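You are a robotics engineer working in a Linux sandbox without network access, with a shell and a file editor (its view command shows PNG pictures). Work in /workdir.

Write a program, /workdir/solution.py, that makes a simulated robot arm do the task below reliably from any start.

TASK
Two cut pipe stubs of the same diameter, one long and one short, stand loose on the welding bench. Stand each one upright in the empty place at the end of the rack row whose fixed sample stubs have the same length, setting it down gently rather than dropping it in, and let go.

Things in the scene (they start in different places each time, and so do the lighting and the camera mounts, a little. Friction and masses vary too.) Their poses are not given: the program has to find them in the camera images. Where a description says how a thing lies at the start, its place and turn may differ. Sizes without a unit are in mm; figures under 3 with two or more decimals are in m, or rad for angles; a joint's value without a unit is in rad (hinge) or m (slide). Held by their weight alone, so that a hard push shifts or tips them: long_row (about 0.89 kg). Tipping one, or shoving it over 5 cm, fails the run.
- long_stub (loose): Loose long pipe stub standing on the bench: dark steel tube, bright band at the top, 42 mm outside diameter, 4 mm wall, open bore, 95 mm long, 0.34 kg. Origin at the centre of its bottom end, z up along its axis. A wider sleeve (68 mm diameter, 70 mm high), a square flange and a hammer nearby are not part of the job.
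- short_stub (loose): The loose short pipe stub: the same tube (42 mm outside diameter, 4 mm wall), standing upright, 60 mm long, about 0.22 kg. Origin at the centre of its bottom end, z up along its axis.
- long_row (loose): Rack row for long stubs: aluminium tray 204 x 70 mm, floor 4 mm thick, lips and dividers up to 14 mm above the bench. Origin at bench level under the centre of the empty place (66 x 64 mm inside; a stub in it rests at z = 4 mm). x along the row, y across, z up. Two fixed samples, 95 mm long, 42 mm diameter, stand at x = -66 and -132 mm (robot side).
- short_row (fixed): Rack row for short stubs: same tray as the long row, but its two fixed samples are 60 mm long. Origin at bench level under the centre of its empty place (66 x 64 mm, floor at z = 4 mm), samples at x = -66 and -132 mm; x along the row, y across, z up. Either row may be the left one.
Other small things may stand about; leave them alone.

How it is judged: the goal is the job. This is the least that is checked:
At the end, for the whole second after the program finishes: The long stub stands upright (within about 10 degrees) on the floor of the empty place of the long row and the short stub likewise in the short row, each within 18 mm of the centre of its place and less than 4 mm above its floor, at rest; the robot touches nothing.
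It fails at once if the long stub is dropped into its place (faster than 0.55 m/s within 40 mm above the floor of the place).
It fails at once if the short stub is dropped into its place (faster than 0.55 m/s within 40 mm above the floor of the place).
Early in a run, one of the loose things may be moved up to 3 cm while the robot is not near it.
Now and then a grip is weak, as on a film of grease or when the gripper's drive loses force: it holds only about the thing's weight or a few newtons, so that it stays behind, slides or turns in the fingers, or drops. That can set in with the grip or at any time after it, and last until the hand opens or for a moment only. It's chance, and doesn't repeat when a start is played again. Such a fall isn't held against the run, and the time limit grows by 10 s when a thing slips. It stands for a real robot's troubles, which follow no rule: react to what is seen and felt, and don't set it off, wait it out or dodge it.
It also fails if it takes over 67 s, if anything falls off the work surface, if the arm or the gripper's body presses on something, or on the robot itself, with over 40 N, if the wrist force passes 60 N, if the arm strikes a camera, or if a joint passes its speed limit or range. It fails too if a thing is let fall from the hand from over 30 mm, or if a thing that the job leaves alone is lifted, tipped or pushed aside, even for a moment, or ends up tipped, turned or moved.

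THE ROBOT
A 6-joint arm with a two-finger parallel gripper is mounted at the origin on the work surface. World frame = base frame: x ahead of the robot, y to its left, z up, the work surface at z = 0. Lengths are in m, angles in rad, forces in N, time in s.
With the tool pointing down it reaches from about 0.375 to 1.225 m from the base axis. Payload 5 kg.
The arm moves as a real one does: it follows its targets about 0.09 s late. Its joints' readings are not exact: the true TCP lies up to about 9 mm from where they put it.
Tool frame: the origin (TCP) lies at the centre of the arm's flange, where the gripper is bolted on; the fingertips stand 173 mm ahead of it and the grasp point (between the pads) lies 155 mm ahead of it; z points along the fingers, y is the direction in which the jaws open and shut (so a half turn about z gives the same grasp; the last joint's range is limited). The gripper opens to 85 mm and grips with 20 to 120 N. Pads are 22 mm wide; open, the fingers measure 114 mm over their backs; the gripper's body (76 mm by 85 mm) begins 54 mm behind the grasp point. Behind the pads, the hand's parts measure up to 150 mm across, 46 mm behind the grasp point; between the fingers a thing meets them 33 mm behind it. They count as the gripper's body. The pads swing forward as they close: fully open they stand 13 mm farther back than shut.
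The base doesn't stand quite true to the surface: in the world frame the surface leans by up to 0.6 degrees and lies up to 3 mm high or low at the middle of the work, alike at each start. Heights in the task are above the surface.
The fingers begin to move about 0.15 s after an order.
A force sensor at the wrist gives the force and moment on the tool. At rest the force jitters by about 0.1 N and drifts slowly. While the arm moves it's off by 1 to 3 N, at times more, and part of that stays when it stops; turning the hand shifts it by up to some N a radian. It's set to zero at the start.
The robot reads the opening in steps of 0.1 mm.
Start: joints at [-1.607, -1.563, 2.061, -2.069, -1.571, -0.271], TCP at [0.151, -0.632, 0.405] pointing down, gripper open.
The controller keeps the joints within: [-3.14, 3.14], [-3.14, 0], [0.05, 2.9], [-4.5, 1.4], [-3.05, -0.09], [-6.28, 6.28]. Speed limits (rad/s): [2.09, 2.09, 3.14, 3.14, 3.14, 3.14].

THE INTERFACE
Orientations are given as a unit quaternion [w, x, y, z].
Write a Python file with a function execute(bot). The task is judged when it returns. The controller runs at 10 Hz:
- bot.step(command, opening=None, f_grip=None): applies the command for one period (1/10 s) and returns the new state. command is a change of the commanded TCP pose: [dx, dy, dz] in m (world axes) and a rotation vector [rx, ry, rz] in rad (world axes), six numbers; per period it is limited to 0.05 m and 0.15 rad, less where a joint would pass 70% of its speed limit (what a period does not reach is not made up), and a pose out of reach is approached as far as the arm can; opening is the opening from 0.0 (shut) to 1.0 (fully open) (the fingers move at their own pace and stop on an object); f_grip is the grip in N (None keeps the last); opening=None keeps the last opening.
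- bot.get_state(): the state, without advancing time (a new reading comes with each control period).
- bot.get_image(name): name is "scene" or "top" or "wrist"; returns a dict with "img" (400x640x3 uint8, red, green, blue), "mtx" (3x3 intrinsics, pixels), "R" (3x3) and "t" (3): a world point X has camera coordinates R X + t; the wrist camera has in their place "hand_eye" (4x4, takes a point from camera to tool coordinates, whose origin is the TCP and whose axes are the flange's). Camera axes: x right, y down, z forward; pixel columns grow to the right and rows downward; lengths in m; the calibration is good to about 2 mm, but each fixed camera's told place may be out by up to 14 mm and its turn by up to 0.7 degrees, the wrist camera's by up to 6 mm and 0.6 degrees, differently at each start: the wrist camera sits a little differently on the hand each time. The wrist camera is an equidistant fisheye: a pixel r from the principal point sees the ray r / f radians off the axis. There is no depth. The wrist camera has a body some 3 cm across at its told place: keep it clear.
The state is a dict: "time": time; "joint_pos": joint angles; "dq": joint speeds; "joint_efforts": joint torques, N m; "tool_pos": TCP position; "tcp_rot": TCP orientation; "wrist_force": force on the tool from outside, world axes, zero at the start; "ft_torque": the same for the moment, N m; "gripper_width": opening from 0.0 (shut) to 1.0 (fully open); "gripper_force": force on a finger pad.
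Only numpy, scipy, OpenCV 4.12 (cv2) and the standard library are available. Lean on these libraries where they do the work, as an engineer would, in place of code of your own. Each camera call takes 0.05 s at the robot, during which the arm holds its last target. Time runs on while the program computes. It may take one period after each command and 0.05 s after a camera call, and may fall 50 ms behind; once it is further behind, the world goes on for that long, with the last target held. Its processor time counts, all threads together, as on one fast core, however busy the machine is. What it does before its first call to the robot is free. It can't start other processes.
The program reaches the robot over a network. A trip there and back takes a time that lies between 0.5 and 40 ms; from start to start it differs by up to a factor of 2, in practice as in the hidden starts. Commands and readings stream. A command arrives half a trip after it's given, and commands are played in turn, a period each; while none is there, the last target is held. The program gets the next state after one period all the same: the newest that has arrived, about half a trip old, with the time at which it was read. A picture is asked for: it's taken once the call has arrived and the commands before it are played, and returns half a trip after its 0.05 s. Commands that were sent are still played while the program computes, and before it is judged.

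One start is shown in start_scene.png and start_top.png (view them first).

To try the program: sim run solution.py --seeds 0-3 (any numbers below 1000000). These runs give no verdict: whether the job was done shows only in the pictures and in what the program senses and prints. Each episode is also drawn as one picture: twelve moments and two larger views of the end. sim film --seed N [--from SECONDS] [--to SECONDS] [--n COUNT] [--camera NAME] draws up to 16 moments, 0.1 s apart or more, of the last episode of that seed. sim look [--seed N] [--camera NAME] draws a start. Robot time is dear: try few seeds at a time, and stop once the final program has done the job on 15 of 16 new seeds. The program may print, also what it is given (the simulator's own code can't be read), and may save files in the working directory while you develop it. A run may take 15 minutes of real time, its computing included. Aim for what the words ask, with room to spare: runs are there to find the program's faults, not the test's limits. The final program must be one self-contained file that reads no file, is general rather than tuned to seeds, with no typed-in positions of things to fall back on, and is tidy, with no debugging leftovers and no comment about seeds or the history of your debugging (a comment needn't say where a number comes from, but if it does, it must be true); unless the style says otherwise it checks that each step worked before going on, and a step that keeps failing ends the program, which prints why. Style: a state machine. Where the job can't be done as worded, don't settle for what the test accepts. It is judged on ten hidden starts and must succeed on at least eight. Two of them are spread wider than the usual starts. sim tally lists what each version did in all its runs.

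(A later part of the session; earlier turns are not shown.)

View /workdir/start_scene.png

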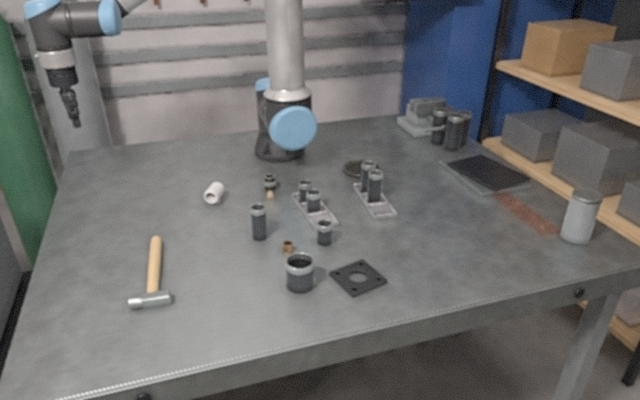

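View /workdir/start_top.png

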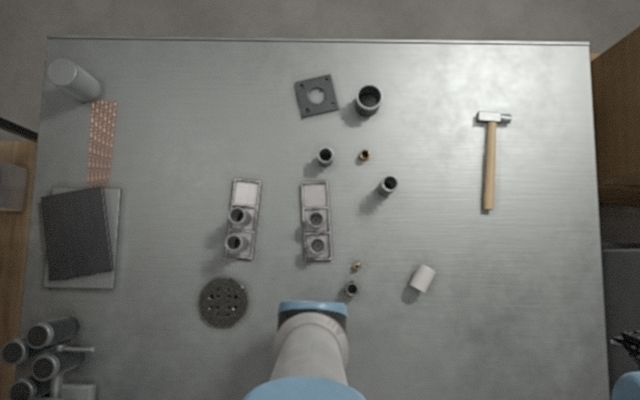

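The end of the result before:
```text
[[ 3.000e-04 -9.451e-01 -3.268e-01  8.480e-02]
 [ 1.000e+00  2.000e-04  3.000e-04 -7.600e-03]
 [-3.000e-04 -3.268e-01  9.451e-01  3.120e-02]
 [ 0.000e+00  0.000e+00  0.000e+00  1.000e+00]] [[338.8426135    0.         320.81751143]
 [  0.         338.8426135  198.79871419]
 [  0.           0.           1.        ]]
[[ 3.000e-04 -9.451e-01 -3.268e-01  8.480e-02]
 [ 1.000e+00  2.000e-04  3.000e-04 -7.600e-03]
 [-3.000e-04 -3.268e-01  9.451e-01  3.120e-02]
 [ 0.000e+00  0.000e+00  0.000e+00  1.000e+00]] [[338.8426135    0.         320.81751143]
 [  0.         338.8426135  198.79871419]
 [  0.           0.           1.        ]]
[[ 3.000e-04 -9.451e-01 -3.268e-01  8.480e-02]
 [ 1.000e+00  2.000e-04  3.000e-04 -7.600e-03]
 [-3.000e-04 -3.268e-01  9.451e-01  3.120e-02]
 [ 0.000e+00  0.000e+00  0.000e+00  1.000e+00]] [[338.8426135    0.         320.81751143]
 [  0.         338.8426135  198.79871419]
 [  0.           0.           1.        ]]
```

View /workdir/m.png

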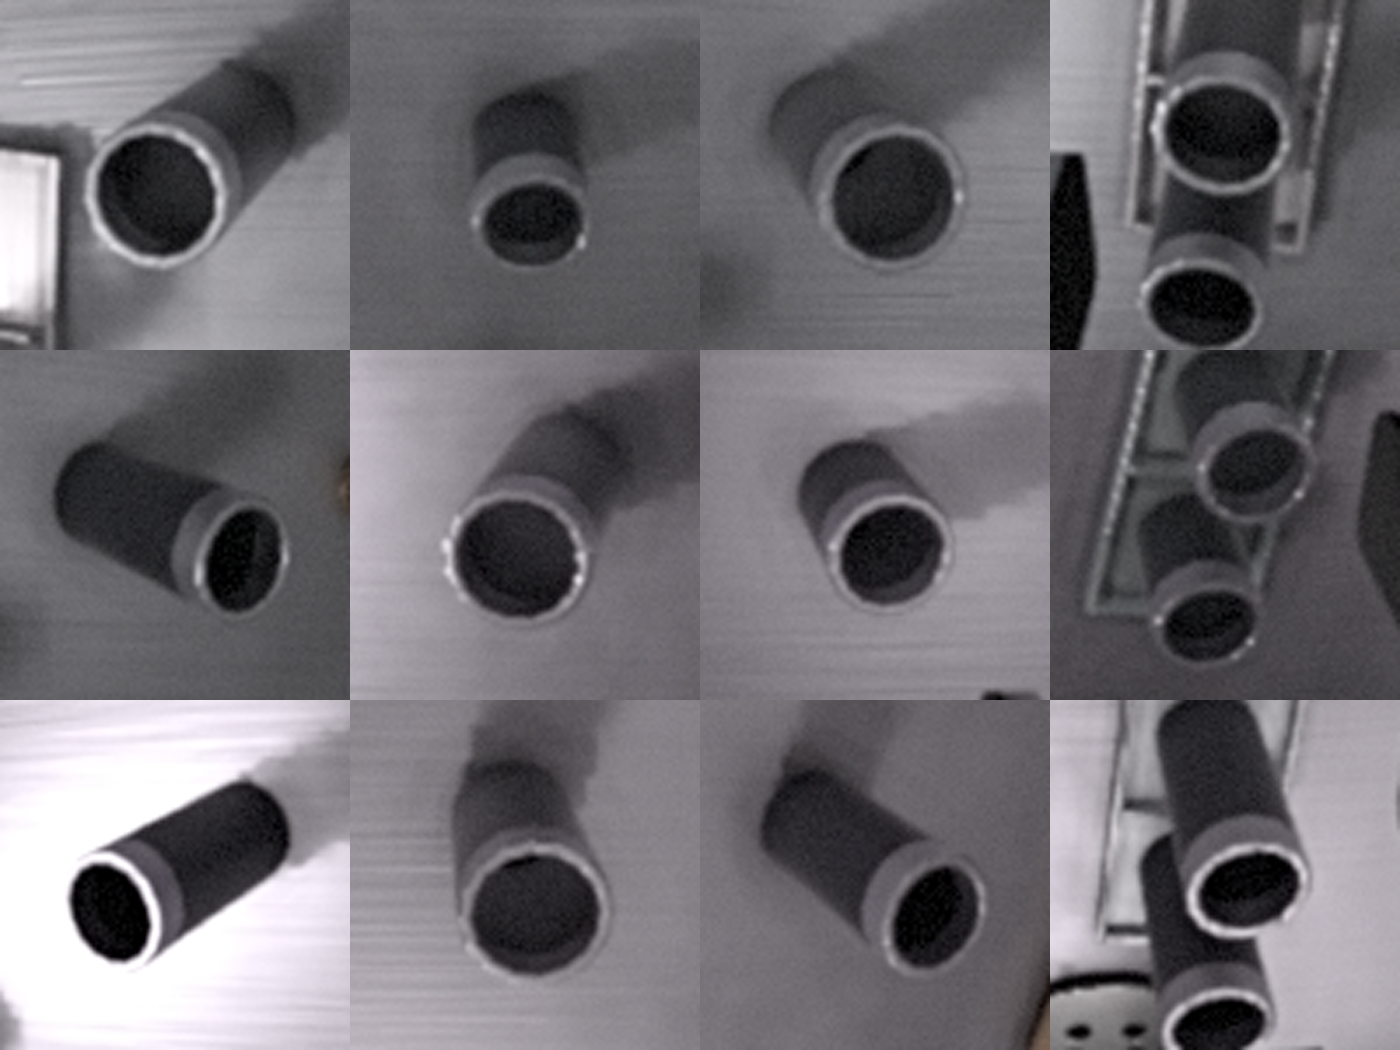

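```bash
cd /workdir; cat > vis.py <<'E'
import cv2, numpy as np
from scipy import ndimage
from scipy.spatial.transform import Rotation as Rot
cv2.setNumThreads(1)
BORE=0.017
def tool_pose(s):
    w,x,y,z=s['tcp_rot']; return np.array(s['tool_pos']),Rot.from_quat([x,y,z,w])
class View:
    def __init__(self, shot, state):
        self.img=shot['img']
        self.grey=cv2.GaussianBlur(cv2.cvtColor(shot['img'],cv2.COLOR_RGB2GRAY).astype(np.float32),(0,0),0.7)
        self.K=np.asarray(shot['mtx']); self.fisheye='hand_eye' in shot
        if self.fisheye:
            p,r=tool_pose(state); H=np.asarray(shot['hand_eye'])
            self.R=r.as_matrix()@H[:3,:3]; self.eye=p+r.apply(H[:3,3])
        else:
            self.R=np.asarray(shot['R']).T; self.eye=-self.R@shot['t']
    def project(self,P):
        c=(np.asarray(P,np.float32)-self.eye.astype(np.float32))@self.R.astype(np.float32)
        x,y,z=c[...,0],c[...,1],c[...,2]
        if self.fisheye:
            r=np.sqrt(x*x+y*y)+1e-9; k=np.arctan2(r,z)/r
        else: k=1/z
        return (x*k*self.K[0,0]+self.K[0,2]).astype(np.float32),(y*k*self.K[1,1]+self.K[1,2]).astype(np.float32)
    def sample(self,P,img=None):
        return cv2.remap(self.grey if img is None else img,*self.project(P),cv2.INTER_LINEAR,borderMode=cv2.BORDER_REPLICATE)
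    def on_plane(self,P,z):
        return self.eye+(P-self.eye)*(z-self.eye[2])/(P[2]-self.eye[2])
def grid(c,half,cell):
    hx,hy=np.broadcast_to(half,2)
    x=np.arange(-hx,hx,cell)+c[0]; y=np.arange(-hy,hy,cell)+c[1]
    g=np.empty((len(x),len(y),3),np.float32); g[...,0]=x[:,None]; g[...,1]=y; g[...,2]=c[2]
    return g
A=np.linspace(0,2*np.pi,60,endpoint=False); SPOKES=np.c_[np.cos(A),np.sin(A),0*A]
def fit_rim(view,c,r):
    c=np.array(c,float)
    for reach in (0.003,0.002):
        d=np.arange(-reach,reach+1e-6,0.0002)
        prof=view.sample(c+SPOKES[:,None]*(r+d)[None,:,None])
        slope=ndimage.gaussian_filter1d(prof,2,axis=1,order=1,mode='nearest')
        e=r+d[slope.argmax(1)]; ok=slope.max(1)>0.4
        M=np.c_[SPOKES[:,:2],np.ones(len(e))]; w=ok*1.
        for _ in range(5):
            sol=np.linalg.lstsq(M*w[:,None],e*w,rcond=None)[0]; res=M@sol-e
            w=ok/(1+(res/0.0007)**2)
        c[:2]+=sol[:2]; r=sol[2]
    return c,r,np.mean(ok&(abs(res)<0.0007))
def find_rims(view,c,half,radii,cell=0.00125):
    g=grid(c,half,cell); o=view.sample(g)
    gx=cv2.Sobel(o,-1,0,1)/8; gy=cv2.Sobel(o,-1,1,0)/8
    n=np.sqrt(gx*gx+gy*gy+9); gx/=n; gy/=n
    k=int(max(radii)/cell)+3; kx,ky=np.mgrid[-k:k+1,-k:k+1]*cell; kr=np.hypot(kx,ky)+1e-9
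    S=[]
    for r in radii:
        w=np.exp(-.5*((kr-r)/0.0007)**2); w/=w.sum()*kr
        S.append(cv2.filter2D(gx,-1,w*kx)+cv2.filter2D(gy,-1,w*ky))
    S=np.array(S); best=S.max(0)
    out=[]
    for i,j in np.argwhere((best>0.42)&(best==cv2.dilate(best,np.ones((15,15))))):
        out.append((*fit_rim(view,g[i,j],radii[S[:,i,j].argmax()]),best[i,j]))
    return out
if __name__=='__main__':
    import pickle,glob,time
    np.set_printoptions(precision=1,suppress=True)
    for f in sorted(glob.glob('data/surv*')):
        print(f)
        for n,im,s in pickle.load(open(f,'rb'))[3:7]:
            t=time.process_time(); v=View(im,s)
            R=find_rims(v,[v.eye[0]-.1,v.eye[1],.08],(.22,.35),[.0155,.017,.0185]); print(' view',time.process_time()-t)
            for c,r,q,b in R:
                P=v.eye+(c-v.eye)*BORE/r
                print('   ',P*1e3,round(q,2),round(b,2),v.on_plane(c,.062)*1e3,v.on_plane(c,.097)*1e3)
E
OPENBLAS_NUM_THREADS=1 python3 vis.py
```

```text
data/surv_1799188640980857940.pkl
 view 0.12461914299999999
    [409.5 -74.3 121. ] 0.27 0.43 [351.1 -32.2  62. ] [385.8 -57.2  97. ]
    [ 414.3 -131.9  111.5] 0.38 0.43 [ 367.7 -107.7   62. ] [ 400.6 -124.8   97. ]
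    [ 397.4 -289.4   88.5] 0.4 0.47 [ 372.9 -290.9   62. ] [ 405.3 -289.    97. ]
    [ 413.  -487.6  100.6] 0.25 0.45 [ 377.9 -515.4   62. ] [ 409.8 -490.1   97. ]
    [347.2 -39.   24.4] 0.42 0.46 [381.1 -62.4  62. ] [412.7 -84.2  97. ]
    [ 360.4 -496.1   33.1] 0.3 0.44 [ 386.  -478.4   62. ] [ 417.1 -457.    97. ]
    [ 421.7 -292.3   98.4] 0.25 0.45 [ 389.8 -294.7   62. ] [ 420.5 -292.4   97. ]
    [ 371.6 -155.5   26.6] 0.25 0.5 [ 401.3 -166.6   62. ] [ 430.8 -177.6   97. ]
    [ 436.7 -131.5   84.3] 0.3 0.65 [ 419.1 -121.5   62. ] [ 446.7 -137.2   97. ]
    [ 391.8 -162.3   19.7] 0.18 0.53 [ 424.5 -174.6   62. ] [ 451.5 -184.7   97. ]
    [ 439.2 -431.7   61.2] 0.27 0.47 [ 439.8 -431.3   62. ] [ 465.3 -414.8   97. ]
    [ 456.3 -303.6   58.4] 0.98 0.98 [ 458.7 -303.3   62. ] [ 482.2 -300.1   97. ]
    [ 425.5 -453.8    5.5] 0.23 0.47 [ 462.8 -427.7   62. ] [ 485.9 -411.6   97. ]
    [479.1  67.2  72. ] 0.58 0.69 [472.8  77.6  62. ] [494.8  41.2  97. ]
    [528.7 -16.5 135.7] 0.43 0.51 [485.1  55.1  62. ] [505.8  21.1  97. ]
    [ 494.8 -299.2   62.9] 0.67 0.72 [ 494.3 -299.3   62. ] [ 514.1 -296.5   97. ]
    [500.8  28.3  66.3] 0.48 0.53 [498.4  32.2  62. ] [517.8   0.6  97. ]
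    [488.   37.9  31.1] 0.48 0.49 [504.5  11.9  62. ] [523.2 -17.7  97. ]
    [ 499.5 -360.5   36.5] 0.28 0.43 [ 512.5 -354.3   62. ] [ 530.4 -345.8   97. ]
    [543.3  38.3 111.4] 0.27 0.48 [519.   91.8  62. ] [536.2  53.9  97. ]
    [535.4  56.7  74.5] 0.55 0.72 [529.6  69.4  62. ] [545.8  33.9  97. ]
    [540.9  48.8  62.2] 0.48 0.54 [540.8  49.   62. ] [555.7  15.6  97. ]
    [536.6  61.7  30.5] 0.35 0.53 [549.2  33.1  62. ] [563.3   1.4  97. ]
    [553.4  27.1  29. ] 0.37 0.48 [565.1   0.4  62. ] [577.5 -28.   97. ]
    [595.6   5.1  90.5] 0.98 0.99 [587.3  30.8  62. ] [597.5  -0.7  97. ]
    [617.5 -61.4 114.6] 0.25 0.61 [605.1 -22.4  62. ] [613.3 -48.4  97. ]
    [624.2  -9.  140. ] 0.3 0.46 [605.9  70.3  62. ] [614.1  34.7  97. ]
    [616.5 -58.1  86.3] 0.47 0.75 [611.2 -41.4  62. ] [618.8 -65.4  97. ]
    [ 623.1 -142.8   12.3] 0.62 0.89 [ 631.1 -159.5   62. ] [ 636.6 -171.2   97. ]
    [ 633.5 -171.    40. ] 0.43 0.59 [ 636.6 -177.2   62. ] [ 641.6 -187.1   97. ]
    [ 651.3 -118.4   84.6] 0.37 0.58 [ 648.9 -107.3   62. ] [ 652.7 -124.5   97. ]
    [668.4  56.6  27.6] 0.32 0.47 [669.9  26.1  62. ] [671.5  -4.9  97. ]
    [694.6  -2.6  91.4] 0.33 0.44 [695.5  23.2  62. ] [694.4  -7.5  97. ]
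    [699.8   2.9  29.8] 0.32 0.45 [698.5 -21.2  62. ] [697.  -47.3  97. ]
    [ 707.3 -416.2   35.2] 0.43 0.5 [ 705.6 -405.6   62. ] [ 703.5 -391.7   97. ]
    [708.4 -24.7  32.6] 0.4 0.58 [706.5 -44.6  62. ] [704.3 -68.3  97. ]
    [706.3 -19.2 114.5] 0.33 0.51 [710.3  27.5  62. ] [707.7  -3.7  97. ]
    [719.3 -25.  125.3] 0.33 0.45 [727.3  32.3  62. ] [722.9   0.6  97. ]
    [ 726.3 -397.4   79.6] 0.45 0.47 [ 728.5 -404.3   62. ] [ 724.  -390.6   97. ]
    [725.5 -59.5  99.3] 0.32 0.43 [730.5 -33.   62. ] [725.8 -57.9  97. ]
    [ 735.6 -236.4   66.6] 0.33 0.5 [ 736.3 -235.9   62. ] [ 731.  -239.7   97. ]
    [ 740.5 -466.    58.6] 0.4 0.43 [ 739.9 -464.1   62. ] [ 734.2 -444.2   97. ]
    [738.2   8.2  96.8] 0.35 0.46 [744.3  40.5  62. ] [738.1   8.   97. ]
    [ 738.3 -186.7  108.1] 0.37 0.59 [ 746.7 -173.1   62. ] [ 740.3 -183.4   97. ]
    [773.6   4.4  23.8] 0.37 0.58 [764.6 -23.7  62. ] [756.3 -49.6  97. ]
 view 0.12533885200000006
    [ 367.4 -376.    81.3] 0.35 0.48 [ 348.1 -393.2   62. ] [ 383.1 -361.9   97. ]
    [360.4 142.1  68.7] 0.2 0.51 [353.8 146.9  62. ] [388.2 122.   97. ]
    [ 335.2 -260.6   31. ] 0.27 0.45 [ 364.7 -246.4   62. ] [ 397.9 -230.4   97. ]
    [ 337.9 -381.5   27.9] 0.27 0.42 [ 369.8 -354.8   62. ] [ 402.5 -327.6   97. ]
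    [385.7 -39.6  71.5] 0.57 0.69 [377.1 -38.1  62. ] [409.  -43.7  97. ]
    [ 380.4 -336.1   63. ] 0.3 0.46 [ 379.5 -336.8   62. ] [ 411.2 -311.4   97. ]
    [ 393.2 -295.8   64.9] 0.22 0.42 [ 390.7 -297.6   62. ] [ 421.2 -276.3   97. ]
    [374.7  22.7  41.6] 0.27 0.49 [392.4  16.1  62. ] [422.8   4.8  97. ]
    [376.6  22.6  25.8] 0.25 0.52 [406.6  11.4  62. ] [435.5   0.6  97. ]
    [426.1 144.7  84.8] 0.97 0.99 [407.3 162.   62. ] [436.1 135.5  97. ]
    [373.1  24.5   8. ] 0.37 0.54 [416.2   8.3  62. ] [444.1  -2.1  97. ]
    [412.2 -91.9  47.9] 0.48 0.63 [423.1 -91.9  62. ] [450.3 -92.   97. ]
    [ 451.1 -242.7   82.8] 0.32 0.46 [ 435.7 -252.7   62. ] [ 461.6 -236.    97. ]
    [493.8  82.8 124.3] 0.35 0.65 [450.5 122.6  62. ] [474.8 100.3  97. ]
    [421.2  20.4   1.8] 0.37 0.44 [461.1   3.3  62. ] [484.4  -6.6  97. ]
    [ 452.9 -313.4   49.8] 0.92 0.96 [ 461.  -305.6   62. ] [ 484.3 -283.5   97. ]
    [471.  102.3  55.8] 0.52 0.64 [474.9  98.8  62. ] [496.7  78.9  97. ]
    [514.3 205.2 126.6] 0.3 0.43 [473.8 275.8  62. ] [495.7 237.6  97. ]
    [498.4 131.1  89.7] 0.97 1.0 [481.8 151.1  62. ] [502.9 125.8  97. ]
    [506.9  57.4 102.9] 0.38 0.6 [482.3  78.1  62. ] [503.3  60.4  97. ]
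    [499.1 232.6  84.2] 0.4 0.69 [486.  255.6  62. ] [506.6 219.4  97. ]
    [512.2 199.7  95.5] 0.33 0.49 [493.1 232.   62. ] [513.  198.3  97. ]
    [ 497.2 -272.4   65.1] 0.55 0.8 [ 495.5 -274.    62. ] [ 515.1 -255.2   97. ]
    [538.1 171.7 123.7] 0.42 0.51 [505.2 230.9  62. ] [523.9 197.3  97. ]
    [529.5  33.2 100.4] 0.37 0.51 [509.5  49.3  62. ] [527.7  34.6  97. ]
    [509.8 216.7  61.7] 0.48 0.67 [509.9 216.4  62. ] [528.1 184.3  97. ]
    [516.6  23.2  71.5] 0.28 0.48 [511.8  26.6  62. ] [529.7  14.2  97. ]
    [545.6  74.7 118.6] 0.32 0.63 [517.5 108.5  62. ] [534.9  87.6  97. ]
    [533.5  88.7  67.1] 0.58 0.68 [531.2  91.5  62. ] [547.1  72.4  97. ]
    [ 514.7 -470.7    8.4] 0.42 0.45 [ 538.1 -418.8   62. ] [ 553.3 -384.9   97. ]
    [552.  237.6  82.7] 0.42 0.71 [543.4 259.1  62. ] [558.  222.6  97. ]
    [548.1  71.4  62.1] 0.4 0.57 [548.1  71.5  62. ] [562.3  54.4  97. ]
    [ 523.4 -486.1  -12.8] 0.43 0.46 [ 552.7 -414.5   62. ] [ 566.5 -381.1   97. ]
    [558.9  51.   63. ] 0.48 0.57 [558.5  51.4  62. ] [571.7  36.4  97. ]
    [561.   24.3  62.5] 0.3 0.42 [560.8  24.5  62. ] [573.7  12.3  97. ]
    [553.8 272.3   9.9] 0.38 0.66 [571.3 223.5  62. ] [583.1 190.6  97. ]
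    [608.9   8.7  98.1] 1.0 0.98 [599.9  20.8  62. ] [608.7   9.   97. ]
    [609.7  54.2  78. ] 0.37 0.52 [605.9  61.5  62. ] [614.1  45.5  97. ]
    [620.1  65.  111.5] 0.28 0.42 [608.9  92.1  62. ] [616.8  72.9  97. ]
    [620.6  -3.8  45.6] 0.43 0.83 [623.5  -7.9  62. ] [629.9 -16.7  97. ]
    [620.9 257.5  41.1] 0.33 0.53 [624.7 237.1  62. ] [630.9 202.8  97. ]
    [ 620.9 -145.4  -15.5] 0.7 0.86 [ 632.9 -135.5   62. ] [ 638.3 -131.    97. ]
    [662.9 -72.1 107.6] 0.32 0.46 [659.4 -68.9  62. ] [662.1 -71.3  97. ]
    [688.   13.9 107.7] 0.25 0.42 [688.5  30.6  62. ] [688.1  17.8  97. ]
    [702.9   4.1  37.2] 0.33 0.51 [701.7  -2.5  62. ] [699.9 -11.8  97. ]
    [711.8 -10.3   2.5] 0.43 0.53 [707.8 -22.6  62. ] [705.4 -29.8  97. ]
    [708.   28.4 111. ] 0.27 0.46 [711.9  49.   62. ] [709.1  34.3  97. ]
    [ 732.5 -190.2  108.7] 0.45 0.63 [ 740.1 -205.9   62. ] [ 734.4 -194.1   97. ]
    [754.4  95.3  -2.9] 0.4 0.47 [743.1  65.   62. ] [737.1  48.6  97. ]
    [735.7  30.2 109.3] 0.33 0.43 [744.   50.2  62. ] [737.9  35.4  97. ]
    [ 760.8 -199.8   55.5] 0.28 0.65 [ 759.4 -197.7   62. ] [ 751.6 -186.8   97. ]
    [767.5  31.   27.6] 0.33 0.44 [759.8  19.6  62. ] [752.    7.9  97. ]
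    [776.8   9.   21. ] 0.43 0.47 [766.8  -2.   62. ] [758.2 -11.4  97. ]
    [819.1   5.2  40. ] 0.28 0.47 [810.9  -0.7  62. ] [797.8 -10.3  97. ]
 view 0.12692212199999997
    [ 363.1 -199.3   77. ] 0.38 0.5 [ 348.1 -212.7   62. ] [ 383.1 -181.5   97. ]
    [408.6 287.2 120.2] 0.25 0.53 [350.8 329.   62. ] [385.5 303.9  97. ]
    [359.4 468.8  46.6] 0.37 0.57 [373.6 452.1  62. ] [405.9 414.3  97. ]
    [ 377.1 -164.9   63.9] 0.33 0.48 [ 375.3 -166.3   62. ] [ 407.5 -140.    97. ]
    [364.4 -17.8  45.4] 0.4 0.58 [379.5 -12.8  62. ] [411.2  -2.4  97. ]
    [422.2 215.6 109.1] 0.28 0.43 [379.5 236.4  62. ] [411.2 220.9  97. ]
    [314.9 -20.  -16. ] 0.43 0.55 [384.4   0.2  62. ] [415.6   9.3  97. ]
    [374.9 242.1  42.7] 0.3 0.45 [391.7 233.8  62. ] [422.2 218.6  97. ]
    [374.5 203.4  38. ] 0.3 0.48 [395.1 195.7  62. ] [425.2 184.5  97. ]
    [435.5 131.   93.9] 0.98 0.99 [409.3 135.6  62. ] [438.  130.6  97. ]
    [369.2 205.9   1.6] 0.35 0.53 [417.1 187.9  62. ] [444.9 177.5  97. ]
    [347.7 541.4 -24.1] 0.42 0.49 [416.3 449.   62. ] [444.2 411.5  97. ]
    [422.8 128.8  28.2] 0.4 0.55 [446.7 125.1  62. ] [471.4 121.2  97. ]
    [441.6 322.6  46.1] 0.98 0.99 [452.6 312.   62. ] [476.7 288.7  97. ]
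    [392.7 542.3 -25. ] 0.47 0.53 [452.6 449.   62. ] [476.8 411.4  97. ]
    [412.7 205.  -11.9] 0.47 0.44 [461.6 183.9  62. ] [484.8 173.9  97. ]
    [421.5 -97.5  -1.3] 0.38 0.52 [463.1 -68.3  62. ] [486.2 -52.1  97. ]
    [489.8 121.2 105.1] 0.37 0.53 [461.1 126.2  62. ] [484.3 122.2  97. ]
    [442.1 517.1   1.1] 0.37 0.54 [479.2 451.3  62. ] [500.6 413.5  97. ]
    [505.9 120.4  99.1] 1.0 0.98 [483.7 124.5  62. ] [504.6 120.6  97. ]
    [ 489.8 -259.6   62.7] 0.33 0.55 [ 489.4 -260.4   62. ] [ 509.7 -224.2   97. ]
    [491.7 274.1  68.7] 0.62 0.83 [487.8 277.9  62. ] [508.2 258.1  97. ]
    [ 502.2 -238.1   71.8] 0.48 0.63 [ 496.7 -247.9   62. ] [ 516.2 -213.1   97. ]
    [518.2 246.9  94.4] 0.4 0.59 [500.5 263.8  62. ] [519.6 245.5  97. ]
    [509.  251.3  51. ] 0.47 0.58 [514.6 246.1  62. ] [532.3 229.6  97. ]
    [475.2 530.7 -13.4] 0.42 0.51 [513.6 449.6  62. ] [531.4 412.   97. ]
    [514.8 323.3  52.2] 1.0 1.0 [519.6 316.6  62. ] [536.8 292.8  97. ]
    [513.9 138.7  48.4] 0.38 0.44 [520.6 136.7  62. ] [537.6 131.6  97. ]
    [544.  112.8  89.5] 0.55 0.77 [531.5 115.1  62. ] [547.5 112.2  97. ]
    [513.4 534.  -15.2] 0.5 0.53 [545.4 450.8  62. ] [559.9 413.   97. ]
    [545.4 281.5  62. ] 0.58 0.86 [545.4 281.5  62. ] [559.9 261.4  97. ]
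    [536.5 101.3  29. ] 0.4 0.52 [549.7 100.1  62. ] [563.8  98.8  97. ]
    [575.1  62.   77. ] 0.37 0.44 [569.9  60.8  62. ] [581.9  63.6  97. ]
    [559.3  43.   34.8] 0.28 0.46 [568.7  46.3  62. ] [580.7  50.6  97. ]
    [556.4 271.6  19.5] 0.5 0.67 [570.8 251.   62. ] [582.6 234.   97. ]
    [610.9   6.1  98.1] 1.0 0.97 [602.   -3.7  62. ] [610.6   5.8  97. ]
    [600.6  79.2  30.6] 0.48 0.51 [607.8  79.9  62. ] [615.8  80.7  97. ]
    [621.6  16.9  51.7] 0.55 0.61 [623.5  19.   62. ] [629.9  26.1  97. ]
    [624.8 266.5  56.8] 0.28 0.58 [625.7 263.7  62. ] [631.8 245.4  97. ]
    [ 628.7 -131.6   31.1] 0.38 0.81 [ 633.4 -113.2   62. ] [638.7 -92.3  97. ]
    [644.7  -5.2  84.5] 0.27 0.44 [641.8 -11.8  62. ] [646.3  -1.5  97. ]
    [658.3 -50.3  49.7] 0.42 0.53 [659.2 -45.5  62. ] [661.9 -31.6  97. ]
    [686.7  61.5  26. ] 0.3 0.47 [686.5  64.   62. ] [686.3  66.5  97. ]
    [709.7   4.9  64.1] 0.33 0.46 [709.9   4.4  62. ] [707.3  13.   97. ]
    [ 734.6 -125.1   83.8] 0.35 0.53 [ 738.  -139.8   62. ] [ 732.5 -116.2   97. ]
    [732.9  82.8 105.2] 0.33 0.47 [740.   82.1  62. ] [734.2  82.7  97. ]
    [782.3  34.2  93.8] 0.25 0.43 [792.4  28.7  62. ] [781.2  34.8  97. ]
    [797.3  34.2  95.3] 0.25 0.43 [809.7  28.4  62. ] [796.7  34.5  97. ]
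 view 0.12286794299999992
    [364.2 -19.3  77.6] 0.38 0.46 [348.6 -33.3  62. ] [383.5  -2.   97. ]
    [347.9 512.3  54.5] 0.27 0.42 [355.2 507.   62. ] [389.5 482.1  97. ]
    [319.3 230.7  23.8] 0.33 0.47 [356.6 234.4  62. ] [390.7 237.9  97. ]
    [362.1 -65.6  64.4] 0.28 0.43 [359.8 -68.   62. ] [393.6 -33.1  97. ]
    [390.1  26.7  80.5] 0.27 0.44 [373.   12.7  62. ] [405.4  39.2  97. ]
    [334.1 510.7   3.7] 0.3 0.55 [385.8 474.8  62. ] [416.9 453.3  97. ]
    [361.2 387.9  27.8] 0.4 0.49 [391.  376.8  62. ] [421.6 365.5  97. ]
    [384.5 380.7  38.3] 0.23 0.5 [404.2 373.2  62. ] [433.4 362.3  97. ]
    [436.  124.3  91.5] 0.47 0.45 [412.1 110.5  62. ] [440.4 126.8  97. ]
    [388.  498.4  31.2] 0.28 0.45 [412.8 479.1  62. ] [441.1 457.1  97. ]
    [382.1 381.   17.6] 0.42 0.52 [417.4 367.8  62. ] [445.2 357.4  97. ]
    [457.4  -4.  103.6] 0.33 0.57 [425.3 -42.3  62. ] [452.3 -10.1  97. ]
    [388.3 380.   10.8] 0.37 0.49 [427.4 365.1  62. ] [454.1 355.   97. ]
    [454.2 308.3  62. ] 1.0 0.99 [454.2 308.3  62. ] [478.2 304.1  97. ]
    [433.1 104.4  25.9] 0.32 0.42 [457.5 120.2  62. ] [481.1 135.5  97. ]
    [503.9 161.1 105.2] 0.48 0.59 [477.4 145.4  62. ] [498.9 158.1  97. ]
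    [504.  113.9  92.5] 0.77 0.79 [486.   98.6  62. ] [506.7 116.1  97. ]
    [487.1 301.   57.9] 0.33 0.68 [489.5 300.6  62. ] [509.8 297.2  97. ]
    [534.9 273.6 115.4] 0.38 0.54 [506.7 274.8  62. ] [525.2 274.   97. ]
    [522.  312.4  63.8] 1.0 0.99 [521.1 312.7  62. ] [538.1 308.   97. ]
    [535.1 139.9  62.5] 0.65 0.67 [534.8 139.7  62. ] [550.4 153.   97. ]
    [554.9 459.  100.6] 0.38 0.47 [538.1 483.7  62. ] [553.3 461.3  97. ]
    [539.8 510.8  51.2] 0.42 0.57 [544.3 503.2  62. ] [558.9 478.7  97. ]
    [536.5 537.2  45.6] 0.22 0.44 [543.3 524.7  62. ] [558.  497.9  97. ]
    [554.4 303.   82.9] 0.68 0.72 [545.7 305.4  62. ] [560.2 301.5  97. ]
    [564.5  71.6  41.2] 0.45 0.53 [571.5  83.   62. ] [583.3 102.2  97. ]
    [575.2 275.7  51.9] 0.32 0.47 [578.3 275.4  62. ] [589.4 274.6  97. ]
    [610.   -2.6  89.1] 0.93 0.98 [603.5 -26.3  62. ] [611.9   4.3  97. ]
    [618.7 151.4  84.3] 0.43 0.43 [614.  143.1  62. ] [621.4 156.1  97. ]
    [625.6  53.5 100.9] 0.33 0.54 [617.8  25.5  62. ] [624.8  50.7  97. ]
    [625.5  50.3  71.7] 0.62 0.69 [623.7  43.8  62. ] [630.   67.1  97. ]
    [622.  288.6  44.3] 0.42 0.51 [625.1 287.5  62. ] [631.3 285.5  97. ]
    [638.6 -47.7 105.2] 0.37 0.44 [631.8 -94.1  62. ] [637.3 -56.6  97. ]
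    [ 630.4 -124.3   17.1] 0.38 0.48 [636.8 -78.2  62. ] [641.8 -42.3  97. ]
    [684.5  79.3  25.8] 0.33 0.47 [684.6  97.5  62. ] [684.6 115.2  97. ]
    [704.6  52.1  76. ] 0.22 0.43 [705.4  42.8  62. ] [703.3  66.1  97. ]
    [706.8  32.6  62.6] 0.37 0.47 [706.9  32.2  62. ] [704.6  56.6  97. ]
    [745.3 104.1  31.2] 0.35 0.45 [740.3 117.8  62. ] [734.5 133.4  97. ]
    [746.8 100.   69. ] 0.28 0.42 [748.1  96.5  62. ] [741.5 114.3  97. ]
    [752.1  81.5  91.7] 0.28 0.43 [758.6  63.5  62. ] [750.9  84.7  97. ]
    [764.6  50.2  60.4] 0.33 0.49 [764.3  51.3  62. ] [756.   73.7  97. ]
    [813.1 552.6  33.8] 0.28 0.46 [803.2 530.6  62. ] [790.9 503.3  97. ]
data/surv_1799188661876527345.pkl
 view 0.12304429100000003
    [ 387.8 -290.1   66.2] 0.35 0.49 [ 384.  -290.3   62. ] [ 415.3 -288.4   97. ]
    [ 364.8 -314.2   36.1] 0.32 0.44 [ 387.7 -311.2   62. ] [ 418.5 -307.2   97. ]
    [ 370.5 -571.8   39.4] 0.35 0.43 [ 390.3 -553.    62. ] [ 420.9 -523.9   97. ]
    [392.6 -76.1  61.2] 0.33 0.52 [393.3 -76.5  62. ] [423.6 -96.9  97. ]
    [ 384.6 -296.1   45.8] 0.25 0.5 [ 398.3 -295.    62. ] [ 428.1 -292.6   97. ]
    [409.1 -48.6  69.7] 0.37 0.55 [402.6 -43.3  62. ] [431.9 -67.1  97. ]
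    [ 392.7 -533.5   38. ] 0.28 0.45 [ 412.2 -516.1   62. ] [ 440.5 -490.8   97. ]
< truncated lines 204-340 >
...[393.5 458.9  62. ] [423.8 439.   97. ]
    [385.8 510.3  39.9] 0.35 0.46 [404.2 495.3  62. ] [433.4 471.6  97. ]
    [387.6   0.7  31.9] 0.23 0.43 [411.9  22.6  62. ] [440.3  48.1  97. ]
    [432.3 317.8  87.8] 0.93 0.99 [411.3 322.   62. ] [439.8 316.3  97. ]
    [406.1 177.1  51.5] 0.98 0.97 [414.5 179.8  62. ] [442.6 188.9  97. ]
    [417.3 426.1  63.6] 0.25 0.49 [416.  426.9  62. ] [443.9 410.3  97. ]
    [399.3  20.6  37.2] 0.23 0.46 [418.9  37.5  62. ] [446.5  61.4  97. ]
    [407.5 287.4  39.8] 0.4 0.43 [424.7 286.2  62. ] [451.7 284.3  97. ]
    [390.5  49.3  17.5] 0.52 0.47 [424.9  74.8  62. ] [451.9  94.9  97. ]
    [472.3 198.9 118.3] 0.47 0.42 [429.6 185.1  62. ] [456.1 193.7  97. ]
    [431.  373.5  63.3] 0.32 0.54 [430. 374.  62.] [456.5 362.9  97. ]
    [442.3 264.8  60.7] 0.37 0.44 [443.2 264.8  62. ] [468.3 265.1  97. ]
    [425.1 376.   33.4] 0.27 0.49 [445.4 367.5  62. ] [470.3 357.1  97. ]
    [434.2 186.7  29.4] 0.4 0.66 [456.3 193.8  62. ] [480.1 201.5  97. ]
    [425.  376.6  17.5] 0.4 0.54 [455.3 363.8  62. ] [479.2 353.8  97. ]
    [476.6 403.   90.4] 0.38 0.45 [457.5 415.4  62. ] [481.1 400.1  97. ]
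    [483.7 306.6  94.9] 0.43 0.49 [461.9 310.9  62. ] [485.1 306.4  97. ]
    [454.5  80.8  40.3] 0.4 0.43 [468.4  92.1  62. ] [490.9 110.3  97. ]
    [494.4 304.3  93.4] 0.48 0.63 [474.8 308.1  62. ] [496.6 303.9  97. ]
    [477.1 168.5  57.4] 0.98 0.96 [479.9 169.8  62. ] [501.2 180.   97. ]
    [469.1 103.9  33.4] 0.38 0.59 [486.  116.7  62. ] [506.6 132.4  97. ]
    [454.3 376.9   4.7] 0.3 0.47 [487.8 361.   62. ] [508.3 351.3  97. ]
    [465.1 297.9  10.8] 0.43 0.45 [494.1 293.9  62. ] [513.9 291.1  97. ]
    [508.5 259.6  74.1] 0.33 0.46 [501.9 259.3  62. ] [520.9 260.1  97. ]
    [505.4 181.8  50.4] 0.52 0.53 [511.4 184.7  62. ] [529.4 193.3  97. ]
    [542.6 171.6 104.3] 0.37 0.47 [522.1 157.8  62. ] [539.  169.2  97. ]
    [533.4 173.4  81.9] 0.3 0.49 [523.9 167.4  62. ] [540.6 177.8  97. ]
    [517.5 137.9  40.6] 0.4 0.55 [527.5 145.6  62. ] [543.9 158.3  97. ]
    [564.5 471.   97.5] 0.25 0.44 [550.3 495.   62. ] [564.3 471.3  97. ]
    [559.4 282.7  87.6] 0.45 0.47 [549.1 283.9  62. ] [563.2 282.2  97. ]
    [577.  -49.5  85.1] 0.83 0.98 [569.  -72.8  62. ] [581.1 -37.5  97. ]
    [599.6  16.8 105.8] 0.25 0.62 [586.9 -20.6  62. ] [597.    9.3  97. ]
    [602.   21.1  81.1] 0.52 0.72 [597.    6.3  62. ] [606.2  33.5  97. ]
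    [ 637.2 -118.    24.3] 0.23 0.45 [642.  -79.2  62. ] [646.4 -43.2  97. ]
    [643.3 -78.   77.2] 0.47 0.44 [641.3 -94.4  62. ] [645.9 -56.7  97. ]
    [703.3  92.3  17.2] 0.4 0.47 [701.1 112.9  62. ] [699.4 129.   97. ]
    [703.5 123.8 107.5] 0.32 0.49 [706.4 101.4  62. ] [704.1 118.6  97. ]
    [706.7  71.6  34.2] 0.32 0.46 [705.   86.5  62. ] [702.9 105.4  97. ]
    [715.5  10.3  14.2] 0.42 0.47 [711.7  42.3  62. ] [708.9  65.7  97. ]
    [719.   77.  106.5] 0.38 0.43 [724.2  48.   62. ] [720.1  70.9  97. ]
    [748.5 133.6 100.1] 0.32 0.49 [756.6 116.6  62. ] [749.2 132.3  97. ]
    [768.7  83.3  39.3] 0.28 0.42 [763.4  94.9  62. ] [755.3 112.9  97. ]
    [782.1  30.3  26.8] 0.43 0.47 [772.9  52.8  62. ] [763.7  75.1  97. ]
data/surv_1799188662206662040.pkl
 view 0.104400139
    [ 392.7 -542.5  104.5] 0.35 0.45 [ 350.5 -581.6   62. ] [ 385.3 -549.4   97. ]
    [ 426.7 -284.1  130.7] 0.38 0.66 [ 360.6 -287.1   62. ] [ 394.3 -285.5   97. ]
    [385.1 -55.7  82.3] 0.38 0.44 [365.9 -41.8  62. ] [399.  -65.8  97. ]
    [ 380.5 -535.    68.8] 0.27 0.43 [ 374.3 -540.4   62. ] [ 406.5 -512.5   97. ]
    [ 395.2 -510.5   75.4] 0.33 0.45 [ 383.2 -520.4   62. ] [ 414.5 -494.6   97. ]
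    [ 445.5 -295.7  122.9] 0.55 0.67 [ 392.6 -300.8   62. ] [ 423.  -297.9   97. ]
    [372.7 -36.7  44.2] 0.53 0.69 [388.4 -48.6  62. ] [419.2 -71.8  97. ]
    [ 370.5 -502.2   34.8] 0.28 0.44 [ 393.9 -485.    62. ] [ 424.2 -462.9   97. ]
    [ 401.7 -161.7   52.1] 0.25 0.52 [ 409.8 -164.9   62. ] [ 438.4 -176.1   97. ]
    [ 437.9 -126.4   76.9] 0.32 0.66 [ 426.5 -119.6   62. ] [ 453.4 -135.5   97. ]
    [ 392.7 -157.4   17. ] 0.3 0.52 [ 427.2 -171.    62. ] [ 453.9 -181.5   97. ]
    [ 438.9 -438.7   51.2] 0.35 0.43 [ 446.5 -433.5   62. ] [ 471.2 -416.8   97. ]
    [ 453.3 -441.9   42.7] 0.4 0.57 [ 465.8 -432.7   62. ] [ 488.6 -416.    97. ]
    [ 421.4 -153.7   -6.8] 0.33 0.53 [ 466.1 -173.9   62. ] [ 488.9 -184.1   97. ]
    [ 492.  -447.9   32.9] 0.42 0.47 [ 507.3 -433.9   62. ] [ 525.8 -417.1   97. ]
    [ 521.4 -159.2   62.8] 1.0 0.99 [ 521.  -158.9   62. ] [ 538.  -170.7   97. ]
    [ 508.3 -469.1   -1.1] 0.48 0.43 [ 536.2 -438.    62. ] [ 551.6 -420.8   97. ]
    [ 567.1 -184.2   79.2] 0.45 0.79 [ 560.8 -179.5   62. ] [ 573.7 -189.1   97. ]
    [ 578.6 -304.6  104.1] 1.0 0.99 [ 563.4 -309.2   62. ] [ 576.  -305.4   97. ]
    [ 594.5 -188.2   59. ] 0.33 0.53 [ 595.3 -189.    62. ] [ 604.6 -197.6   97. ]
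    [ 590.5 -302.2   29.4] 0.47 0.77 [ 598.8 -299.6   62. ] [ 607.7 -296.8   97. ]
    [ 605.7 -471.7   30.3] 0.28 0.46 [ 612.5 -454.6   62. ] [ 620.  -435.6   97. ]
    [ 612.2 -490.9   -1.6] 0.4 0.45 [ 623.8 -456.2   62. ] [ 630.1 -437.1   97. ]
    [ 625.1 -143.2   13.2] 0.55 0.82 [ 632.6 -159.6   62. ] [ 638.  -171.3   97. ]
    [ 643.4 -494.3    6.4] 0.45 0.43 [ 649.3 -462.8   62. ] [ 653. -443.   97.]
    [ 668.2 -476.2   48.1] 0.38 0.5 [ 668.9 -468.2   62. ] [ 670.5 -447.8   97. ]
    [ 674.  -324.7   54.1] 0.3 0.48 [ 674.3 -323.5   62. ] [ 675.3 -318.2   97. ]
    [723.6  10.8  17.4] 0.45 0.52 [719.1 -22.3  62. ] [715.5 -48.3  97. ]
    [ 718.9 -165.9   65.4] 0.43 0.58 [ 719.3 -164.8   62. ] [ 715.7 -176.    97. ]
    [737.5 -85.8 112.3] 0.38 0.44 [746.7 -53.1  62. ] [740.3 -75.9  97. ]
    [762.2 -58.9  36.8] 0.42 0.57 [756.8 -73.8  62. ] [749.3 -94.4  97. ]
    [774.   16.4  66. ] 0.35 0.52 [775.1  19.8  62. ] [765.7 -10.5  97. ]
 view 0.126554775
    [371.6 -21.5  83.1] 0.42 0.44 [350.6 -16.7  62. ] [385.4 -24.6  97. ]
    [ 357.  -110.1   67.9] 0.48 0.53 [ 351.2 -110.4   62. ] [ 385.8 -108.6   97. ]
    [316.7 241.5  26.3] 0.15 0.45 [352.  209.5  62. ] [386.6 178.1  97. ]
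    [ 374.7 -243.9   86.2] 0.25 0.52 [ 350.6 -255.7   62. ] [ 385.4 -238.7   97. ]
    [345.2 124.3  54.3] 0.32 0.45 [352.8 119.5  62. ] [387.3  97.5  97. ]
    [ 350.1 -404.7   59.7] 0.27 0.47 [ 352.3 -402.5   62. ] [ 386.9 -370.3   97. ]
    [ 291.5 -289.   -15.4] 0.45 0.65 [ 365.  -252.3   62. ] [ 398.2 -235.7   97. ]
    [317.9  -9.1   8.4] 0.48 0.54 [368.2 -20.5  62. ] [401.1 -28.   97. ]
    [ 292.7 -122.   -31.6] 0.47 0.54 [ 378.  -115.5   62. ] [ 409.9 -113.1   97. ]
    [ 370.7 -363.6   52.5] 0.22 0.45 [ 379.3 -356.1   62. ] [ 411.1 -328.7   97. ]
    [382.2 -22.   55.8] 0.5 0.84 [387.7 -23.3  62. ] [418.5 -30.5  97. ]
    [393.9 165.8  64.7] 0.37 0.49 [391.6 167.8  62. ] [422.1 140.8  97. ]
    [ 356.9 -330.2   22.4] 0.33 0.43 [ 391.4 -305.1   62. ] [ 421.9 -283.    97. ]
    [420.3 197.7  92.8] 0.82 0.96 [393.7 226.9  62. ] [424.  193.7  97. ]
    [400.4  19.1  55.2] 0.18 0.48 [406.   16.9  62. ] [435.    5.5  97. ]
    [438.2 124.3  93.6] 0.3 0.62 [412.7 146.8  62. ] [440.9 121.9  97. ]
    [370.4 -93.8  -2.3] 0.48 0.87 [420.8 -93.6  62. ] [448.2 -93.5  97. ]
    [397.1  20.7  23.6] 0.25 0.53 [426.5   9.2  62. ] [453.3  -1.4  97. ]
    [472.6 141.2 112.8] 0.4 0.56 [434.9 182.6  62. ] [460.9 154.1  97. ]
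    [ 466.3 -237.9   98.8] 0.18 0.44 [ 439.4 -255.8   62. ] [ 464.9 -238.8   97. ]
    [ 436.7 -261.    44.3] 0.35 0.47 [ 449.1 -252.6   62. ] [ 473.6 -235.9   97. ]
    [471.2 142.2  92.4] 0.3 0.51 [450.1 165.5  62. ] [474.4 138.7  97. ]
    [ 454.1 -260.8   44.1] 0.37 0.59 [ 465.7 -252.3   62. ] [ 488.5 -235.7   97. ]
    [437.3  18.6  19.2] 0.45 0.55 [465.2   6.1  62. ] [488.   -4.1  97. ]
    [465.2 149.3  61.8] 0.57 0.68 [465.3 149.1  62. ] [488.1 124.   97. ]
    [476.9 147.4  53.9] 0.37 0.48 [481.8 141.7  62. ] [502.9 117.4  97. ]
    [ 482.  -438.    37.6] 0.38 0.54 [ 495.7 -414.7   62. ] [ 515.4 -381.2   97. ]
    [ 493.3 -463.9   10.9] 0.45 0.48 [ 518.5 -415.    62. ] [ 535.8 -381.4   97. ]
    [ 522.6 -162.6   62.5] 1.0 0.99 [ 522.3 -162.7   62. ] [ 539.2 -155.4   97. ]
    [ 531.5 -443.2   39.6] 0.25 0.51 [ 541.1 -421.3   62. ] [ 556.  -387.2   97. ]
    [ 558.7 -321.1   95.6] 1.0 0.98 [ 544.8 -346.5   62. ] [ 559.3 -320.1   97. ]
    [ 572.  -150.1   92. ] 0.45 0.76 [ 561.  -155.7   62. ] [ 573.8 -149.1   97. ]
    [ 558.2 -453.4   32.9] 0.47 0.51 [ 568.2 -424.7   62. ] [ 580.3 -390.2   97. ]
    [ 585.  -275.3  102.5] 0.33 0.57 [ 571.3 -300.4   62. ] [ 583.1 -278.8   97. ]
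    [ 587.6 -270.9   89.1] 0.47 0.71 [ 579.  -286.6   62. ] [ 590.  -266.4   97. ]
    [ 576.5 -445.    46.1] 0.43 0.49 [ 581.4 -429.1   62. ] [ 592.1 -394.1   97. ]
    [ 599.3 -159.2   55.6] 0.43 0.54 [ 600.9 -157.9   62. ] [ 609.7 -151.1   97. ]
    [ 609.6 -477.5   21.6] 0.48 0.47 [ 617.7 -436.2   62. ] [ 624.7 -400.5   97. ]
    [ 624.1 -146.9  -12.3] 0.8 0.83 [ 635.  -137.1   62. ] [ 640.2 -132.4   97. ]
    [ 652.  -477.6   28.3] 0.47 0.49 [ 655.  -442.5   62. ] [ 658.1 -406.1   97. ]
    [ 670.4 -427.7   86.3] 0.25 0.52 [ 669.3 -453.7   62. ] [ 670.9 -416.2   97. ]
    [ 670.2 -448.1   47.6] 0.43 0.48 [ 670.8 -433.5   62. ] [ 672.2 -398.    97. ]
    [ 723.7 -200.2   74.9] 0.48 0.67 [ 725.3 -204.5   62. ] [ 721.1 -192.9   97. ]
    [725.9   4.1  66.7] 0.23 0.49 [726.5   5.5  62. ] [722.1  -4.7  97. ]
    [737.7 -12.6  73.3] 0.3 0.43 [739.6  -9.8  62. ] [733.9 -18.4  97. ]
    [762.4 -44.1  24.5] 0.4 0.49 [754.6 -49.   62. ] [747.4 -53.5  97. ]
 view 0.12117991400000006
    [304.  -17.7  20.5] 0.5 0.53 [345.8  -6.1  62. ] [381.    3.6  97. ]
    [ 294.2 -110.8    5.5] 0.55 0.43 [350.3 -82.3  62. ] [385.1 -64.6  97. ]
    [ 298.5 -272.4    2.6] 0.23 0.45 [ 356.4 -218.5   62. ] [ 390.5 -186.6   97. ]
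    [373.3   4.2  70.9] 0.2 0.57 [364.9   2.   62. ] [398.1  10.9  97. ]
    [423.5 153.  123.8] 0.33 0.49 [364.7 167.7  62. ] [398.  159.4  97. ]
    [ 364.8 -188.9   49. ] 0.27 0.46 [ 376.6 -178.7   62. ] [ 408.7 -151.    97. ]
    [ 378.7 -167.7   55.7] 0.3 0.45 [ 384.4 -163.    62. ] [ 415.6 -136.9   97. ]
    [400.6 157.6  76.9] 0.33 0.48 [387.4 160.9  62. ] [418.3 153.2  97. ]
    [389.5   2.6  63.5] 0.45 0.86 [388.1   2.2  62. ] [418.9  11.1  97. ]
    [383.6 401.9  46.7] 0.83 0.98 [396.7 388.2  62. ] [426.6 357.   97. ]
    [415.9 190.4  83.2] 0.35 0.46 [397.8 197.3  62. ] [427.6 185.9  97. ]
    [454.2 329.7  99.1] 0.25 0.55 [425.7 359.7  62. ] [452.6 331.4  97. ]
    [403.2 197.8  31.9] 0.28 0.53 [426.3 188.7  62. ] [453.2 178.2  97. ]
    [449.6 176.6  72.9] 0.38 0.55 [441.7 179.6  62. ] [467. 170.  97.]
    [471.2 312.8  96.5] 0.22 0.66 [446.8 338.5  62. ] [471.5 312.4  97. ]
    [431.6 -85.1  35.1] 0.37 0.52 [450.4 -72.3  62. ] [474.7 -55.7  97. ]
    [459.  392.4  53.7] 0.92 0.98 [464.4 385.1  62. ] [487.3 354.2  97. ]
    [448.8 -85.2  35.2] 0.42 0.67 [466.2 -72.5  62. ] [488.9 -55.9  97. ]
    [455.6 175.5  44.8] 0.43 0.72 [466.7 171.2  62. ] [489.4 162.5  97. ]
    [535.4 294.7 126.1] 0.57 0.68 [500.3 343.4  62. ] [519.5 316.8  97. ]
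    [489.5 176.4  37.5] 0.25 0.42 [502.7 170.4  62. ] [521.6 161.8  97. ]
    [512.2 336.   57.2] 0.4 0.43 [514.6 332.5  62. ] [532.3 307.1  97. ]
    [ 522.3 -169.2   58.4] 0.98 0.99 [ 524.  -166.5   62. ] [ 540.7 -140.1   97. ]
    [552.9 181.2  87.4] 0.38 0.48 [542.2 188.9  62. ] [557.  178.3  97. ]
    [ 553.6 -122.1   72.2] 0.63 0.84 [ 549.5 -128.6   62. ] [ 563.5 -106.2   97. ]
    [550.8 182.3  37.3] 0.38 0.46 [559.9 175.8  62. ] [572.9 166.7  97. ]
    [ 584.9 -249.    74.5] 0.52 0.67 [ 581.1 -262.    62. ] [ 591.9 -225.6   97. ]
    [ 602.5 -124.6   82.8] 0.4 0.46 [ 597.1 -138.6   62. ] [ 606.2 -115.1   97. ]
    [ 628.7 -145.2   16.9] 0.47 0.75 [ 635.3 -117.7   62. ] [640.5 -96.3  97. ]
    [ 707.5 -119.4   93.1] 0.17 0.56 [ 709.8 -140.4   62. ] [ 707.2 -116.7   97. ]
    [ 708.3 -134.4  134.3] 0.42 0.43 [ 714.8 -195.1   62. ] [ 711.6 -165.7   97. ]
    [ 721.3 -135.4  130.3] 0.43 0.45 [ 730.5 -192.1   62. ] [ 725.8 -163.1   97. ]
    [ 729.  -127.3   80.3] 0.27 0.56 [ 731.6 -139.7   62. ] [ 726.7 -116.1   97. ]
    [732.8  40.4 100.3] 0.33 0.48 [738.9  34.3  62. ] [733.3  39.9  97. ]
    [ 736.1 -189.6   75.8] 0.27 0.44 [ 738.3 -201.4   62. ] [ 732.7 -171.4   97. ]
    [761.7  44.4  18.4] 0.35 0.46 [752.8  49.4  62. ] [745.8  53.4  97. ]
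    [770.5 -31.5  31.4] 0.25 0.47 [763.3 -21.6  62. ] [755.2 -10.2  97. ]
    [759.8  64.3 115. ] 0.3 0.49 [773.8  60.   62. ] [764.6  62.8  97. ]
 view 0.11817400900000008
    [356.1 474.4  68.8] 0.3 0.44 [349.3 478.6  62. ] [384.2 456.7  97. ]
    [376.8 -17.1  89.2] 0.32 0.52 [349.7 -42.1  62. ] [384.5  -9.9  97. ]
    [413.2 199.  121.4] 0.27 0.59 [355.1 184.3  62. ] [389.4 192.9  97. ]
    [426.8 218.8 124.4] 0.28 0.44 [368.1 207.7  62. ] [401.  213.9  97. ]
    [353.8  60.7  45.8] 0.35 0.42 [369.   70.2  62. ] [401.8  90.7  97. ]
    [356.2 -18.6  38.6] 0.22 0.47 [377.5  -0.   62. ] [409.4  27.8  97. ]
    [361.  -92.5  39. ] 0.42 0.43 [381.7 -69.5  62. ] [413.2 -34.5  97. ]
    [392.4  24.9  71.5] 0.37 0.49 [383.9  17.8  62. ] [415.2  43.8  97. ]
    [418.9 218.4  90.1] 0.38 0.55 [394.7 213.9  62. ] [424.8 219.5  97. ]
    [423.9 182.3  94.4] 0.98 0.99 [396.2 173.2  62. ] [426.2 183.   97. ]
    [401.7 378.   59.2] 0.23 0.48 [404.  377.1  62. ] [433.2 365.7  97. ]
    [430.4 -38.3  88.7] 0.33 0.46 [408.5 -64.7  62. ] [437.2 -30.1  97. ]
    [398.4 379.6  44.4] 0.28 0.49 [412.6 374.   62. ] [440.9 363.   97. ]
    [433.3 -43.6  65.4] 0.47 0.65 [430.7 -46.8  62. ] [457.1 -14.1  97. ]
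    [406.1 376.4  16.9] 0.28 0.55 [439.  363.5  62. ] [464.5 353.6  97. ]
    [427.2  93.   33.1] 0.4 0.54 [447.5 106.8  62. ] [472.2 123.5  97. ]
    [480.7 200.1 107.9] 0.38 0.65 [448.5 189.4  62. ] [473.1 197.5  97. ]
    [474.7 345.2  85.8] 0.3 0.49 [458.7 351.1  62. ] [482.2 342.4  97. ]
    [458.6 102.8  52. ] 0.42 0.66 [465.1 107.5  62. ] [487.9 124.2  97. ]
    [476.8 199.   77.5] 0.62 0.74 [466.7 195.7  62. ] [489.4 203.2  97. ]
    [450.2 204.3   5.8] 0.4 0.42 [483.8 213.4  62. ] [504.6 219.   97. ]
    [509.  358.7  79.9] 0.68 0.76 [499.1 363.9  62. ] [518.4 353.9  97. ]
    [558.1 216.3  99.7] 0.33 0.51 [542.1 209.8  62. ] [557.  215.8  97. ]
    [566.3 355.5 114.8] 0.38 0.44 [544.3 371.8  62. ] [558.9 361.   97. ]
    [ 551.3 -103.2   59.4] 0.63 0.6 [ 552.3 -100.3   62. ] [566.1 -62.1  97. ]
    [549.6 202.3  29.9] 0.45 0.48 [561.4 208.   62. ] [574.2 214.2  97. ]
    [581.3 343.7  51.9] 0.22 0.43 [584.3 341.5  62. ] [594.7 333.9  97. ]
    [ 633.2 -116.5   36.8] 0.42 0.57 [636.8 -89.7  62. ] [641.8 -52.6  97. ]
    [ 647.  -138.8   18. ] 0.43 0.56 [651.4 -91.9  62. ] [654.9 -54.5  97. ]
    [727.7  38.7  30.7] 0.33 0.53 [724.   58.1  62. ] [720.   79.9  97. ]
    [737.7  40.6  63.2] 0.27 0.45 [737.9  39.8  62. ] [732.3  63.5  97. ]
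    [734.3  71.8  86.2] 0.35 0.42 [738.1  56.6  62. ] [732.6  78.5  97. ]
    [765.5  -3.6  57.2] 0.22 0.5 [764.4   0.2  62. ] [756.1  28.   97. ]
    [780.8  74.9  26.4] 0.35 0.51 [771.6  93.4  62. ] [762.6 111.5  97. ]
```

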